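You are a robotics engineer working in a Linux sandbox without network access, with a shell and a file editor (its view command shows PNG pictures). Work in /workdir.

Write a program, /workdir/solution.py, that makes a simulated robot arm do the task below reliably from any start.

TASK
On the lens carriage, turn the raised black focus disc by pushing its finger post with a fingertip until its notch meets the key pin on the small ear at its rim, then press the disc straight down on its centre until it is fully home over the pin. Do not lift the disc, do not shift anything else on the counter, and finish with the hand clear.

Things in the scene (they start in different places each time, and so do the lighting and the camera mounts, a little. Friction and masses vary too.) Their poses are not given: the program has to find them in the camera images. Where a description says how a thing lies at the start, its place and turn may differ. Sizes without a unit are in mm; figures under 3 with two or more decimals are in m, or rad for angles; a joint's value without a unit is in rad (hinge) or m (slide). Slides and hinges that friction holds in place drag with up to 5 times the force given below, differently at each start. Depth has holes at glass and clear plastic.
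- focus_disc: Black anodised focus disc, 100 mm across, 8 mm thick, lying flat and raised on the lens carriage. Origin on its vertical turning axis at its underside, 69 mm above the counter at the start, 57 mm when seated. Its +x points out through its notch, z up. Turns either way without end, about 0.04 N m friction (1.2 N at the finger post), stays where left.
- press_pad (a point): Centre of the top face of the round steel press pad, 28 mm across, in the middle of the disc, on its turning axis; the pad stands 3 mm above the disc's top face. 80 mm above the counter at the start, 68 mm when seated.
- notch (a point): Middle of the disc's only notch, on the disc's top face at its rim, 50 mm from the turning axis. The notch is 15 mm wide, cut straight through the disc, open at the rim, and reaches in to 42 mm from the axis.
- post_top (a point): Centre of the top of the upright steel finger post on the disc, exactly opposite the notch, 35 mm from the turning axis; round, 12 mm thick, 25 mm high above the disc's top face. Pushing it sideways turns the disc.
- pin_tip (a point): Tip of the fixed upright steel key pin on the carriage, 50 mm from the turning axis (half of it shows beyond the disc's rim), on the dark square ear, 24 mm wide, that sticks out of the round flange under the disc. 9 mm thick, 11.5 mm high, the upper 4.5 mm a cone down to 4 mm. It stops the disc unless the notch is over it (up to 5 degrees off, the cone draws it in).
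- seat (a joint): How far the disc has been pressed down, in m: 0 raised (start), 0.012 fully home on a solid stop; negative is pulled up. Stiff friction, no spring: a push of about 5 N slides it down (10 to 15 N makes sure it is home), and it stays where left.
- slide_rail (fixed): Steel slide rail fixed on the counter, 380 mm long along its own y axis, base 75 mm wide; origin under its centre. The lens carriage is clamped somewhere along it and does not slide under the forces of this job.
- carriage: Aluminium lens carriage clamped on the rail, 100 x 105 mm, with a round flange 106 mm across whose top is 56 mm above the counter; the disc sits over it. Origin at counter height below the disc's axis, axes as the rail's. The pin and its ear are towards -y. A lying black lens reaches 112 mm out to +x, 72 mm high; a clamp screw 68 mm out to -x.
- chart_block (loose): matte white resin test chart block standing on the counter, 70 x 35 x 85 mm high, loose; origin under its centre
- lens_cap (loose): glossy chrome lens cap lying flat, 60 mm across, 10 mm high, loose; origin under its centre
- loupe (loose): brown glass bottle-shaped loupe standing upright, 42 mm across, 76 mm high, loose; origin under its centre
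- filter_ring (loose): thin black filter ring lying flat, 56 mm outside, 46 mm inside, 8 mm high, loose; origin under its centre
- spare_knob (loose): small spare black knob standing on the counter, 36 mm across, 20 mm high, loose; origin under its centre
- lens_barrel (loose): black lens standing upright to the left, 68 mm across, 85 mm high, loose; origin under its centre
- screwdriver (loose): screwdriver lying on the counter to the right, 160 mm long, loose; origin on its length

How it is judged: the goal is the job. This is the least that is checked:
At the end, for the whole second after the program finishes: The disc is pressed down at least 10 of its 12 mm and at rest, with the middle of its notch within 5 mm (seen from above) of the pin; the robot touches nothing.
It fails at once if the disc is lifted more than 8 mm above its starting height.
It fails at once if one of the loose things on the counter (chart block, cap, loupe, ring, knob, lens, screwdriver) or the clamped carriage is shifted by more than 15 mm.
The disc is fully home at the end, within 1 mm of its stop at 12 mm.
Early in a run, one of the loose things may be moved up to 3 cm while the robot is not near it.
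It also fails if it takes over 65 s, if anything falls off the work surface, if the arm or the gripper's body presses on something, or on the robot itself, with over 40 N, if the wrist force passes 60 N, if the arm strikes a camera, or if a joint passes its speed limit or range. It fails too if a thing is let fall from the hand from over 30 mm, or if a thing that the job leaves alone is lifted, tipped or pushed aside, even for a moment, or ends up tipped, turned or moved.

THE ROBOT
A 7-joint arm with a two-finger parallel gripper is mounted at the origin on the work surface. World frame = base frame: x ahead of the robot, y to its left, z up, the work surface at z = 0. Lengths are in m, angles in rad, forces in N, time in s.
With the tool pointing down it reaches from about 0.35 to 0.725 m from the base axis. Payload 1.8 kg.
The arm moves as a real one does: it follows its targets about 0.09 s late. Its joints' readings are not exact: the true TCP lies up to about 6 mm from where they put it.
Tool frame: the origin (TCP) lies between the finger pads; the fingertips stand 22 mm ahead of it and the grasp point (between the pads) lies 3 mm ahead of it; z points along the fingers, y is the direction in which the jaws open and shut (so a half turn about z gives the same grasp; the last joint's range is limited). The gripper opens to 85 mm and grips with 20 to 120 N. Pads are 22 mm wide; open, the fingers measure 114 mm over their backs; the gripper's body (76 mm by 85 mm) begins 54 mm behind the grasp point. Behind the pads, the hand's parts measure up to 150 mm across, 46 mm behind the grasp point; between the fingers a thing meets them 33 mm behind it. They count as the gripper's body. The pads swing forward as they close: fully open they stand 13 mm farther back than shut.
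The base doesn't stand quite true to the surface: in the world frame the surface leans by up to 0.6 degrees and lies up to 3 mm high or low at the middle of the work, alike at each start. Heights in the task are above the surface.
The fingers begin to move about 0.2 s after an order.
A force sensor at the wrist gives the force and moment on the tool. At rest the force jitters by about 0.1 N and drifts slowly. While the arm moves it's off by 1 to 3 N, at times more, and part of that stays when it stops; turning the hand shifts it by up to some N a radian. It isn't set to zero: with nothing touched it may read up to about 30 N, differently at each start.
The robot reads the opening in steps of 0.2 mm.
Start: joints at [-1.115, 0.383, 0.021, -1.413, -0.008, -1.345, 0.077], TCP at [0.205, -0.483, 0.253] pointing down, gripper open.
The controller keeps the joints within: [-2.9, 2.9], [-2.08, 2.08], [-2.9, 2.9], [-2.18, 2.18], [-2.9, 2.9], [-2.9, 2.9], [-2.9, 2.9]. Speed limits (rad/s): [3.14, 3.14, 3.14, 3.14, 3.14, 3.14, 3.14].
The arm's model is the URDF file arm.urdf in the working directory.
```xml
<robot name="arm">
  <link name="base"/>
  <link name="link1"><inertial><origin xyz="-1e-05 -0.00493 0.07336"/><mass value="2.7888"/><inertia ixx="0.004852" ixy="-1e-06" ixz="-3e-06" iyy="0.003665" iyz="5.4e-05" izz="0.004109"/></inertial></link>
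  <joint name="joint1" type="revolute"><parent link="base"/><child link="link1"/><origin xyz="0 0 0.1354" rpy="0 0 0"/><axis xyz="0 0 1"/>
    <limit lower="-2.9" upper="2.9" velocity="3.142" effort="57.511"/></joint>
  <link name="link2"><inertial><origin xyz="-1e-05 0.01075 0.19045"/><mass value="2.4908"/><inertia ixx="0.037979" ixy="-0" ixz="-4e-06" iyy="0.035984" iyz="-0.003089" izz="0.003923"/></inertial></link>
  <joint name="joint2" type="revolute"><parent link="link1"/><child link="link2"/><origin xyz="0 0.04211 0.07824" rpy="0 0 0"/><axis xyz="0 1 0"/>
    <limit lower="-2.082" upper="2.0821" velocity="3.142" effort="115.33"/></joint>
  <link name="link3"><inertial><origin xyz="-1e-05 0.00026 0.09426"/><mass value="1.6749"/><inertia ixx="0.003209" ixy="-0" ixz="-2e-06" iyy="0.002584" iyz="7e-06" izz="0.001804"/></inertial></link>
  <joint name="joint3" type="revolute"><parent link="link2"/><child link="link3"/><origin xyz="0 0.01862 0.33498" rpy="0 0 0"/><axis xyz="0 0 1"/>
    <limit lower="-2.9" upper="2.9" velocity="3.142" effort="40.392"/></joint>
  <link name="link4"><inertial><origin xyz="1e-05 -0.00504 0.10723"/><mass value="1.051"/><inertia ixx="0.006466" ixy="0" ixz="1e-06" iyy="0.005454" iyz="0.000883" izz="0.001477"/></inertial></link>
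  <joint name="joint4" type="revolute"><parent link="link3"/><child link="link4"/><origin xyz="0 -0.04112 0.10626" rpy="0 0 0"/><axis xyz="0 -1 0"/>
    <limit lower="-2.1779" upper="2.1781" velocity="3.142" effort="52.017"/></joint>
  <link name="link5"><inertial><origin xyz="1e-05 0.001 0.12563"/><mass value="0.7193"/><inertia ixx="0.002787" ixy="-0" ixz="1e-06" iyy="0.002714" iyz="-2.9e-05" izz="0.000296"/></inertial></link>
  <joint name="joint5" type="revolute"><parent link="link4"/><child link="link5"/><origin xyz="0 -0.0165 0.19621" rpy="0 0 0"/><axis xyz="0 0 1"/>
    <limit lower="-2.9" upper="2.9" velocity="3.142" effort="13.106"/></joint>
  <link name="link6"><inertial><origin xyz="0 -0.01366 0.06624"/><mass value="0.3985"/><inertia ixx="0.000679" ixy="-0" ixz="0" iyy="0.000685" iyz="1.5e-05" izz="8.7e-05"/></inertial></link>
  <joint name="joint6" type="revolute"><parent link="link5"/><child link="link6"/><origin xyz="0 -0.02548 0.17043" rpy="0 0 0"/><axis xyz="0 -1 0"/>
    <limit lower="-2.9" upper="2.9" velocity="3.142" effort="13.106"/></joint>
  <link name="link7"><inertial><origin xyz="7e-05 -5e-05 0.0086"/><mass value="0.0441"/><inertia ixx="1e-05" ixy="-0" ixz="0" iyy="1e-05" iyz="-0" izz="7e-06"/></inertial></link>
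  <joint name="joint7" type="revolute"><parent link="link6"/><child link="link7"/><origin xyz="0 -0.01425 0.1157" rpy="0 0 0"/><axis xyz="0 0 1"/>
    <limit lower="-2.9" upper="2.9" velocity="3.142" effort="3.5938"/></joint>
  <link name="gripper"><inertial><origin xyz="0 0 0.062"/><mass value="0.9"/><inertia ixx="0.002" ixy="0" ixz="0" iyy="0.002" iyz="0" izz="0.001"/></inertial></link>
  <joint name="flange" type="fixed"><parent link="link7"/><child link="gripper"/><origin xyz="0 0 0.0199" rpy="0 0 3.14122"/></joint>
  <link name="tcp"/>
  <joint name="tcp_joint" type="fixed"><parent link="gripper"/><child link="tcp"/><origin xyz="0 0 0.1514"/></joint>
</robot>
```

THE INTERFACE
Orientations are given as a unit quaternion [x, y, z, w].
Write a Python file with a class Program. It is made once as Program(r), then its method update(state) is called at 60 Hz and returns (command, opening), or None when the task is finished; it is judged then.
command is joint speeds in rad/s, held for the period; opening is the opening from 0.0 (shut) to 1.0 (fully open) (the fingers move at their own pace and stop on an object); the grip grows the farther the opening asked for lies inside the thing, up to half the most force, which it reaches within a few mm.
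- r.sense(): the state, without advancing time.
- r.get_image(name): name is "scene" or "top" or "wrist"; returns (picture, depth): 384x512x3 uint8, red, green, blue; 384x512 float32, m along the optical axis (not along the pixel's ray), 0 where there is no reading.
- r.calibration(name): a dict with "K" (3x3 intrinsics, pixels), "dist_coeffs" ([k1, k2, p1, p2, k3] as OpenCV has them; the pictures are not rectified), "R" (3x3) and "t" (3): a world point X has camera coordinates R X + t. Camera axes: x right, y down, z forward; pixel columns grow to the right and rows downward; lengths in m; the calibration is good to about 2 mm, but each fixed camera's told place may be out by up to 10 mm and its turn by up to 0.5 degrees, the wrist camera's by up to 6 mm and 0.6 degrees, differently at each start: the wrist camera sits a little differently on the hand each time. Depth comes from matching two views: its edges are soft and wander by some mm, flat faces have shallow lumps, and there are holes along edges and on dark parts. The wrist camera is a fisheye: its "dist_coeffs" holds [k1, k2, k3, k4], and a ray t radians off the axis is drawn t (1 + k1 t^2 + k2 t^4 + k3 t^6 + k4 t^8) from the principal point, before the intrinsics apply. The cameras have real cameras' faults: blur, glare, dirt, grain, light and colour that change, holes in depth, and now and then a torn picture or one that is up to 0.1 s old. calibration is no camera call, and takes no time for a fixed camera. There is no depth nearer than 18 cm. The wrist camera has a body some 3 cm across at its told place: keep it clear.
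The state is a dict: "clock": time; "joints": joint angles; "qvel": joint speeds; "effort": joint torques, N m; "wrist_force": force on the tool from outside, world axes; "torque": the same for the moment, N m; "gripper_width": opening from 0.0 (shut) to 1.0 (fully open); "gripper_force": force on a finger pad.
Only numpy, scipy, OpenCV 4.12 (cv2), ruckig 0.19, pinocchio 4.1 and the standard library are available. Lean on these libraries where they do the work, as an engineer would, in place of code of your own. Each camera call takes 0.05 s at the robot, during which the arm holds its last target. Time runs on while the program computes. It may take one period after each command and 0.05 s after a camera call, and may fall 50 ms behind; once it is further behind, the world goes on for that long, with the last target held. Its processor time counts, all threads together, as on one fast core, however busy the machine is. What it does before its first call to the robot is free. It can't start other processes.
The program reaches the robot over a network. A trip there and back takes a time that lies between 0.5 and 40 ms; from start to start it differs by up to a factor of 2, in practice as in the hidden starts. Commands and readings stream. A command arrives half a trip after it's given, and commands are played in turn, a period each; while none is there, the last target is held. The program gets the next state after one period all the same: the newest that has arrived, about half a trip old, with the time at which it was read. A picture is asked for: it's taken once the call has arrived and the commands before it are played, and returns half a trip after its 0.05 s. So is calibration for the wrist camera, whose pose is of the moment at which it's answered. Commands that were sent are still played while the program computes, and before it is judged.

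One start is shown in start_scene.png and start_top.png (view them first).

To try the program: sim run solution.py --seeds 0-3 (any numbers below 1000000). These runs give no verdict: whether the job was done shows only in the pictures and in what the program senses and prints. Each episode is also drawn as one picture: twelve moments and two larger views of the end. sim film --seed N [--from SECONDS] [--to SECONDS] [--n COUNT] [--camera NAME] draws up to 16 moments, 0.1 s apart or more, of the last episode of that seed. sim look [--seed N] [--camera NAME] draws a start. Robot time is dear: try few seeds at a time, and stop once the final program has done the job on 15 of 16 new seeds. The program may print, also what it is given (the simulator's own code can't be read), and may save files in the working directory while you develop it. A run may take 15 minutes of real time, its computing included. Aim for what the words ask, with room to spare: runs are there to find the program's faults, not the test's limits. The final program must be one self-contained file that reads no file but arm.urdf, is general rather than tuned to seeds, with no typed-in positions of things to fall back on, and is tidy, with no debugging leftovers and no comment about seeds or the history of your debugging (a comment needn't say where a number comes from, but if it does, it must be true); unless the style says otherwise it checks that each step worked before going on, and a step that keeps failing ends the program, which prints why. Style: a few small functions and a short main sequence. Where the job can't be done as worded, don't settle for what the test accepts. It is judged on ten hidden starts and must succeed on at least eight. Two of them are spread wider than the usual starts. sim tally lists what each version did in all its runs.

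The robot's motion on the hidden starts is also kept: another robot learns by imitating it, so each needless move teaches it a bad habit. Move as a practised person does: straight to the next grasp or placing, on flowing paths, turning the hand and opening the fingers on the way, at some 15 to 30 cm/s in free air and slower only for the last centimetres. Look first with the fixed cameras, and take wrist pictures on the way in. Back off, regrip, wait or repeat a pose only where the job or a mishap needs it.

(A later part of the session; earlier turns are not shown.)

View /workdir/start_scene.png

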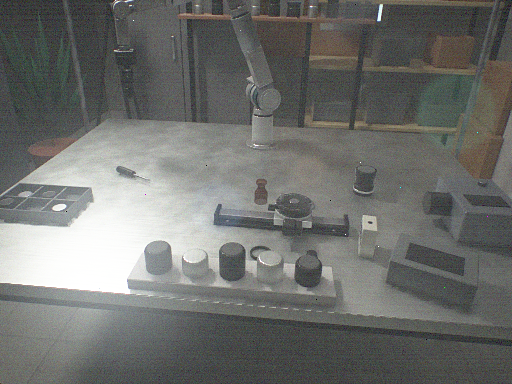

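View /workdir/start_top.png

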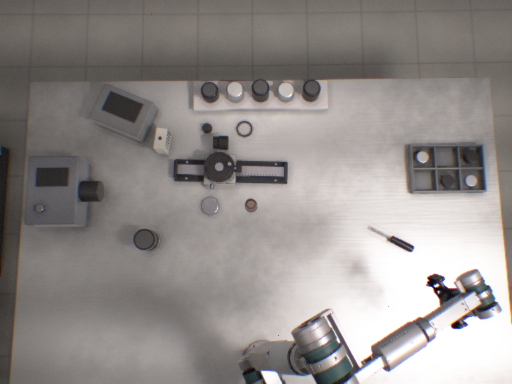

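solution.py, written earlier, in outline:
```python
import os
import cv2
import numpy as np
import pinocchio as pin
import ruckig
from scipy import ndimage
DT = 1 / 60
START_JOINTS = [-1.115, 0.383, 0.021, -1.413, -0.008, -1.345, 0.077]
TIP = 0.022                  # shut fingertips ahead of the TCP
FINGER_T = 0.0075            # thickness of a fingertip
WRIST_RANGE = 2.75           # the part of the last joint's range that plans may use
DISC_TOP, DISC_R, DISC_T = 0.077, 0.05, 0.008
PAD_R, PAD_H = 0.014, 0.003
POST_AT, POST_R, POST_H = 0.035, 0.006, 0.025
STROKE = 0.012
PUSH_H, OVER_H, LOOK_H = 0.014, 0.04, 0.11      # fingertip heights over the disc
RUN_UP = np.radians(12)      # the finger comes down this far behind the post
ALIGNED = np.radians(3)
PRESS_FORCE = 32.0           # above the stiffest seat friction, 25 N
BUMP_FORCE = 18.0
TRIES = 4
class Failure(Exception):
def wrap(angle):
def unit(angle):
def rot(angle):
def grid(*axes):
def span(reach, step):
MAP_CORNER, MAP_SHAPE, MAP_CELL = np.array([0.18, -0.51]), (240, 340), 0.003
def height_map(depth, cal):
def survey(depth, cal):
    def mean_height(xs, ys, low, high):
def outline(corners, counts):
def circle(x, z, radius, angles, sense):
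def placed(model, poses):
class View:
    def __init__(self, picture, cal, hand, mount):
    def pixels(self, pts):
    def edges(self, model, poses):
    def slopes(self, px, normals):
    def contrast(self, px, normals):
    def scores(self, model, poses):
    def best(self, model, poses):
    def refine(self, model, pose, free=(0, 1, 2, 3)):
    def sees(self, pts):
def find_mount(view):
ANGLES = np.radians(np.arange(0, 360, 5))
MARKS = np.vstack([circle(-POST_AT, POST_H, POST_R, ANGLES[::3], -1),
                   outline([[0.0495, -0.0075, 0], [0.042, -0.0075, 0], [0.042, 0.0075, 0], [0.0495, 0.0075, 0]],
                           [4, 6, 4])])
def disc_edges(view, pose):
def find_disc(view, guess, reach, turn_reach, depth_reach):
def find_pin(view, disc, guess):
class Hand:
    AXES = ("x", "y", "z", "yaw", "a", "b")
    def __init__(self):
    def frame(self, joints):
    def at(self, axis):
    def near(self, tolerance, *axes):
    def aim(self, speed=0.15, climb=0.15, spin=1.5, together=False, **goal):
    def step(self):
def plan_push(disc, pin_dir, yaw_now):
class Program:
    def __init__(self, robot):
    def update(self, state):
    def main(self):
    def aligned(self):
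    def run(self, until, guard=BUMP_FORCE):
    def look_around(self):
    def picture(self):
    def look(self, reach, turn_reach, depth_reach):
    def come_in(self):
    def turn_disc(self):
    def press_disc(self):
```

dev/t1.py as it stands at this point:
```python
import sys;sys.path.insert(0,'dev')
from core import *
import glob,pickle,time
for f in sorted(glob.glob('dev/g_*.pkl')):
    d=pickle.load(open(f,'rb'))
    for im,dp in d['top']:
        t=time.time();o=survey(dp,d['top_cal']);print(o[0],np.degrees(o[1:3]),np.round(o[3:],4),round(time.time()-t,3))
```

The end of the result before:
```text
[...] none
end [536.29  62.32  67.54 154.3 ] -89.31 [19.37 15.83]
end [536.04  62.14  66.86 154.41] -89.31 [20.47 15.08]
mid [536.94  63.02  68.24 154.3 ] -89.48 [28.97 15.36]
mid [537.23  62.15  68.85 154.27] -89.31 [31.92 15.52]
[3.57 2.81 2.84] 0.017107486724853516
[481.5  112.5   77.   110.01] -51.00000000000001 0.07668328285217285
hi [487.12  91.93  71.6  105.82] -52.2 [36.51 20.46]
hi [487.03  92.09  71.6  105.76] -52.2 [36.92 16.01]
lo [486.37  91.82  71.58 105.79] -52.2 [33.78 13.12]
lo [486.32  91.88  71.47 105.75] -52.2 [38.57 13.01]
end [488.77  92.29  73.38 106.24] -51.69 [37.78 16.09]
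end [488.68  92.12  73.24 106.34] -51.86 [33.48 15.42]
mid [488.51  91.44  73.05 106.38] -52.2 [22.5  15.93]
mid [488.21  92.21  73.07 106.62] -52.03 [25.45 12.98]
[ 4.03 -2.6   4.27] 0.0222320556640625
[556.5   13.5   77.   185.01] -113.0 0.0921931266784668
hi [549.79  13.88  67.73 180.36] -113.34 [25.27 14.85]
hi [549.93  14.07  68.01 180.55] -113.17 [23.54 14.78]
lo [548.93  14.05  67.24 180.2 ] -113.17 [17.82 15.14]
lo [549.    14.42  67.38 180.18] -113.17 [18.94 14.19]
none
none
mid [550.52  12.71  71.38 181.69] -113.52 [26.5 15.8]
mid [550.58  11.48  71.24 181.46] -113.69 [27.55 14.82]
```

```bash
cd /workdir; cat > dev/util.py <<'E'
import sys;sys.path.insert(0,'/workdir')
from solution import *
import glob,pickle,time
np.set_printoptions(precision=2,suppress=True,linewidth=170)
def draw(im,v,model,p,box=None,z=3):
    o=cv2.resize((255*(im[...,::-1]/im.max())**.7).astype(np.uint8),None,fx=z,fy=z,interpolation=cv2.INTER_CUBIC)
    for q in v.edges(model,p)[0][0]: cv2.circle(o,tuple(((q+.5)*z).astype(int)),1,(0,0,255),-1)
    return o if box is None else o[box[0]*z:box[1]*z,box[2]*z:box[3]*z]
def pads():
    x, y, z = 0.011, 0.0425, TIP - 0.013
    corners = np.array([[-x, y, z - 0.02], [-x, y, z], [x, y, z], [x, y + FINGER_T, z],[x, y + FINGER_T, z - 0.012]])
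    return np.vstack([outline(corners, [12, 12, 10, 6]), outline(corners[::-1] * [1, -1, 1], [6, 10, 12, 12])])
E
cat > dev/t5.py <<'E'
from util import *
arm=Hand();rows=[]
for f in sorted(glob.glob('dev/g_*.pkl')):
    d=pickle.load(open(f,'rb'));c=d['wrist_cal'];C=np.eye(4);C[:3,:3]=c['R'].T;C[:3,3]=-c['R'].T@c['t']
    M0=np.linalg.inv(arm.frame(d['state']['joints']))@C
    im=d['wrist'][0][0]
    M=find_mount(View(im,c,np.eye(4),M0));v=View(im,c,np.eye(4),M)
    px,n=v.edges(pads(),np.zeros(4)); print(v.slopes(px,n)[0].round(2))
    rows.append(np.hstack([draw(im,v,pads(),np.zeros(4),b,6) for b in((230,310,60,160),(230,310,290,390))]))
cv2.imwrite('dev/o.png',np.vstack(rows))
E
python3 dev/t5.py
```

View /workdir/dev/o.png

```text
[[ 0.    0.01  0.02 -0.06 -0.08 -0.08 -0.08 -0.06 -0.07 -0.07 -0.07 -0.08 -0.17 -0.23 -0.28 -0.27 -0.27 -0.28 -0.28 -0.29 -0.29 -0.3  -0.29 -0.27 -0.24 -0.34 -0.35
  -0.29 -0.24 -0.21 -0.19 -0.17 -0.17 -0.15 -0.14 -0.15 -0.15 -0.15 -0.16 -0.13 -0.3  -0.29 -0.26 -0.27 -0.26 -0.26 -0.34 -0.36 -0.37 -0.38 -0.41 -0.45 -0.47 -0.46
  -0.41 -0.29 -0.49 -0.61 -0.61 -0.66 -0.65 -0.66 -0.66 -0.63 -0.64 -0.57 -0.47 -0.19 -0.04 -0.07 -0.08 -0.08 -0.06 -0.04 -0.04 -0.05 -0.06 -0.05 -0.03 -0.02]]
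[[ 0.08  0.11 -0.02 -0.04 -0.04 -0.03 -0.04 -0.03 -0.04 -0.03 -0.02 -0.04 -0.11 -0.16 -0.19 -0.21 -0.21 -0.21 -0.22 -0.23 -0.26 -0.25 -0.27 -0.26 -0.21 -0.26 -0.25
  -0.21 -0.18 -0.16 -0.14 -0.13 -0.12 -0.11 -0.1  -0.1  -0.09 -0.09 -0.09 -0.07 -0.17 -0.07 -0.06 -0.06 -0.05 -0.05 -0.12 -0.21 -0.23 -0.24 -0.25 -0.26 -0.27 -0.28
  -0.3  -0.3  -0.    0.    0.    0.    0.    0.    0.    0.    0.    0.   -0.02 -0.1  -0.28 -0.29 -0.29 -0.3  -0.31 -0.31 -0.3  -0.29 -0.29 -0.29 -0.3  -0.32]]
[[-0.02 -0.13 -0.13 -0.12 -0.11 -0.11 -0.11 -0.11 -0.11 -0.1  -0.11 -0.11 -0.17 -0.22 -0.22 -0.22 -0.23 -0.22 -0.22 -0.22 -0.22 -0.21 -0.2  -0.2  -0.15 -0.18 -0.19
  -0.18 -0.18 -0.17 -0.17 -0.16 -0.15 -0.14 -0.16 -0.17 -0.17 -0.19 -0.2  -0.17 -0.04 -0.04 -0.04 -0.03 -0.04 -0.06 -0.1  -0.12 -0.13 -0.14 -0.19 -0.27 -0.32 -0.31
  -0.27 -0.19 -0.31 -0.38 -0.39 -0.4  -0.4  -0.38 -0.39 -0.37 -0.37 -0.38 -0.26 -0.09 -0.02 -0.03 -0.02 -0.02 -0.02 -0.01  0.   -0.01 -0.02 -0.   -0.01 -0.02]]
[[-0.02 -0.1  -0.14 -0.14 -0.13 -0.15 -0.15 -0.16 -0.17 -0.17 -0.18 -0.18 -0.26 -0.36 -0.41 -0.39 -0.41 -0.42 -0.39 -0.41 -0.41 -0.41 -0.39 -0.35 -0.2  -0.27 -0.28
  -0.24 -0.19 -0.16 -0.13 -0.11 -0.09 -0.08 -0.09 -0.09 -0.1  -0.1  -0.11 -0.07 -0.09 -0.1  -0.09 -0.09 -0.09 -0.1  -0.13 -0.14 -0.15 -0.18 -0.21 -0.26 -0.32 -0.33
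  -0.3  -0.22 -0.37 -0.43 -0.44 -0.44 -0.43 -0.42 -0.44 -0.41 -0.41 -0.39 -0.29 -0.13 -0.04 -0.05 -0.05 -0.05 -0.05 -0.05 -0.04 -0.04 -0.05 -0.05 -0.05 -0.05]]
```

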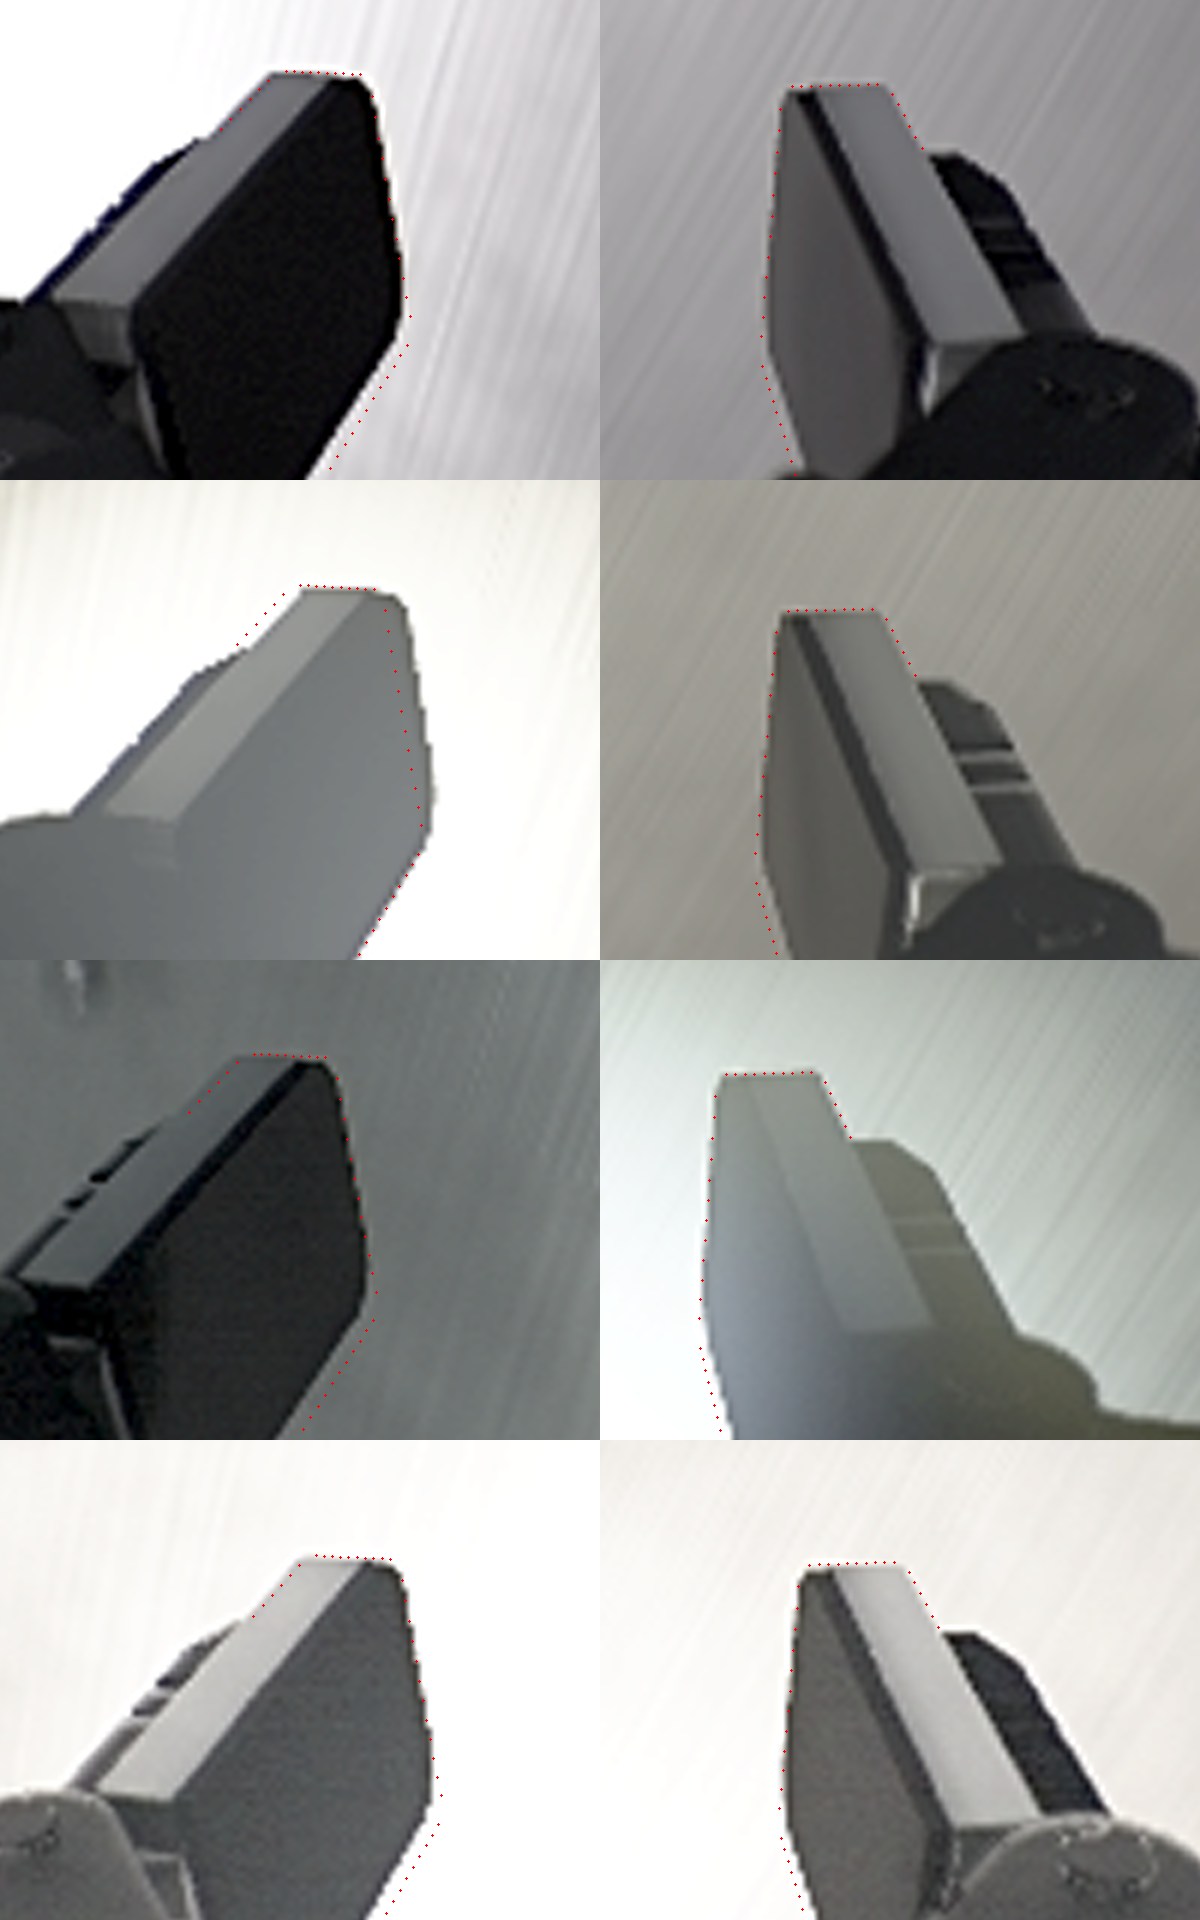

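```bash
cd /workdir; cat > dev/t6.py <<'E'
from util import *
arm=Hand();V=[]
def mk(xf,T,z=.009):
    x,y=.011,.0425
    c=np.array([[x,y+T,z-.012],[x,y+T,z],[x,y,z],[xf,y,z],[xf,y,z-.02]])
    return np.vstack([outline(c,[6,10,12,12]),outline(c[::-1]*[1,-1,1],[12,12,10,6])])
for f in sorted(glob.glob('dev/g_*.pkl')):
    d=pickle.load(open(f,'rb'));c=d['wrist_cal'];C=np.eye(4);C[:3,:3]=c['R'].T;C[:3,3]=-c['R'].T@c['t']
    M0=np.linalg.inv(arm.frame(d['state']['joints']))@C
    V.append(View(d['wrist'][0][0],c,np.eye(4),M0))
for T in (.007,.0075,.008):
  for xf in (-.011,-.010,-.009,-.008,-.007):
    o=[];m=mk(xf,T)
    for v in V:
        ray=[0,0,.009]-v.mount[:3,3];sh=np.vstack([np.eye(4)[:2],np.r_[ray/np.linalg.norm(ray),0]])
        p=v.refine(m,v.best(m[::2],grid(span(.01,.001),span(.01,.001),span(.006,.003))@sh))
        o.append(np.r_[p*[1e3,1e3,1e3,57.3],v.contrast(*v.edges(m,p)).mean()*100])
    o=np.array(o);print(T,xf,o[:,4].mean().round(2),*o[:,:4])
E
python3 dev/t6.py
```

```text
0.007 -0.011 18.15 [-0.08  1.25 -5.82  0.06] [-4.6   1.76 -3.06  0.41] [-3.14 -2.8  -3.81 -0.13] [-3.69  2.89 -5.32 -0.24]
0.007 -0.01 23.4 [-0.06  1.45 -5.47  0.23] [-4.64  1.96 -2.91  0.4 ] [-2.89 -2.74 -3.82  0.14] [-3.63  3.08 -5.29 -0.23]
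0.007 -0.009 26.11 [-0.61  1.46 -4.99 -0.15] [-5.42  2.14 -1.36  0.42] [-3.45 -2.73 -3.16 -0.13] [-4.22  3.13 -4.4  -0.38]
0.007 -0.008 24.53 [-0.94  1.41 -4.61 -0.25] [-5.8   2.12 -0.87  0.31] [-3.85 -2.76 -2.69 -0.28] [-4.61  3.09 -3.95 -0.45]
0.007 -0.007 19.88 [-0.82  1.38 -4.69 -0.13] [-5.65  2.07 -1.01  0.41] [-3.75 -2.81 -2.74 -0.16] [-4.5   3.03 -4.03 -0.32]
0.0075 -0.011 17.73 [-0.66  1.36 -4.9  -0.06] [-5.51  2.07 -1.22  0.44] [-3.65 -2.78 -2.89 -0.17] [-4.31  3.04 -4.28 -0.31]
0.0075 -0.01 23.58 [-0.39  1.29 -5.28  0.03] [-5.1   2.01 -1.85  0.51] [-3.13 -2.83 -3.54  0.05] [-3.96  3.   -4.8  -0.25]
0.0075 -0.009 26.52 [-0.64  1.41 -4.93 -0.12] [-5.43  2.09 -1.32  0.44] [-3.5  -2.78 -3.07 -0.11] [-4.25  3.09 -4.36 -0.35]
0.0075 -0.008 24.99 [-0.87  1.36 -4.65 -0.14] [-5.79  2.08 -0.85  0.35] [-3.93 -2.8  -2.58 -0.28] [-4.58  3.07 -3.96 -0.41]
0.0075 -0.007 20.53 [-0.77  1.31 -4.7  -0.02] [-5.64  2.02 -1.    0.46] [-3.8  -2.87 -2.64 -0.13] [-4.44  3.   -4.08 -0.27]
0.008 -0.011 17.77 [-0.69  1.39 -4.86 -0.11] [-5.28  2.28 -1.64  0.36] [-3.26 -2.48 -3.56 -0.21] [-4.06  3.3  -4.69 -0.43]
0.008 -0.01 22.41 [-0.52  1.44 -5.1  -0.11] [-5.28  2.21 -1.58  0.39] [-3.26 -2.69 -3.45 -0.11] [-4.07  3.15 -4.62 -0.36]
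0.008 -0.009 26.23 [-0.62  1.43 -4.95 -0.14] [-5.44  2.11 -1.32  0.42] [-3.46 -2.76 -3.12 -0.12] [-4.26  3.1  -4.34 -0.37]
0.008 -0.008 24.9 [-0.91  1.34 -4.59 -0.12] [-5.78  2.04 -0.85  0.39] [-3.88 -2.82 -2.61 -0.23] [-4.57  3.03 -3.96 -0.35]
0.008 -0.007 20.72 [-0.96  1.2  -4.41 -0.  ] [-5.79  1.9  -0.74  0.49] [-3.87 -2.98 -2.46 -0.09] [-4.61  2.9  -3.82 -0.24]
```

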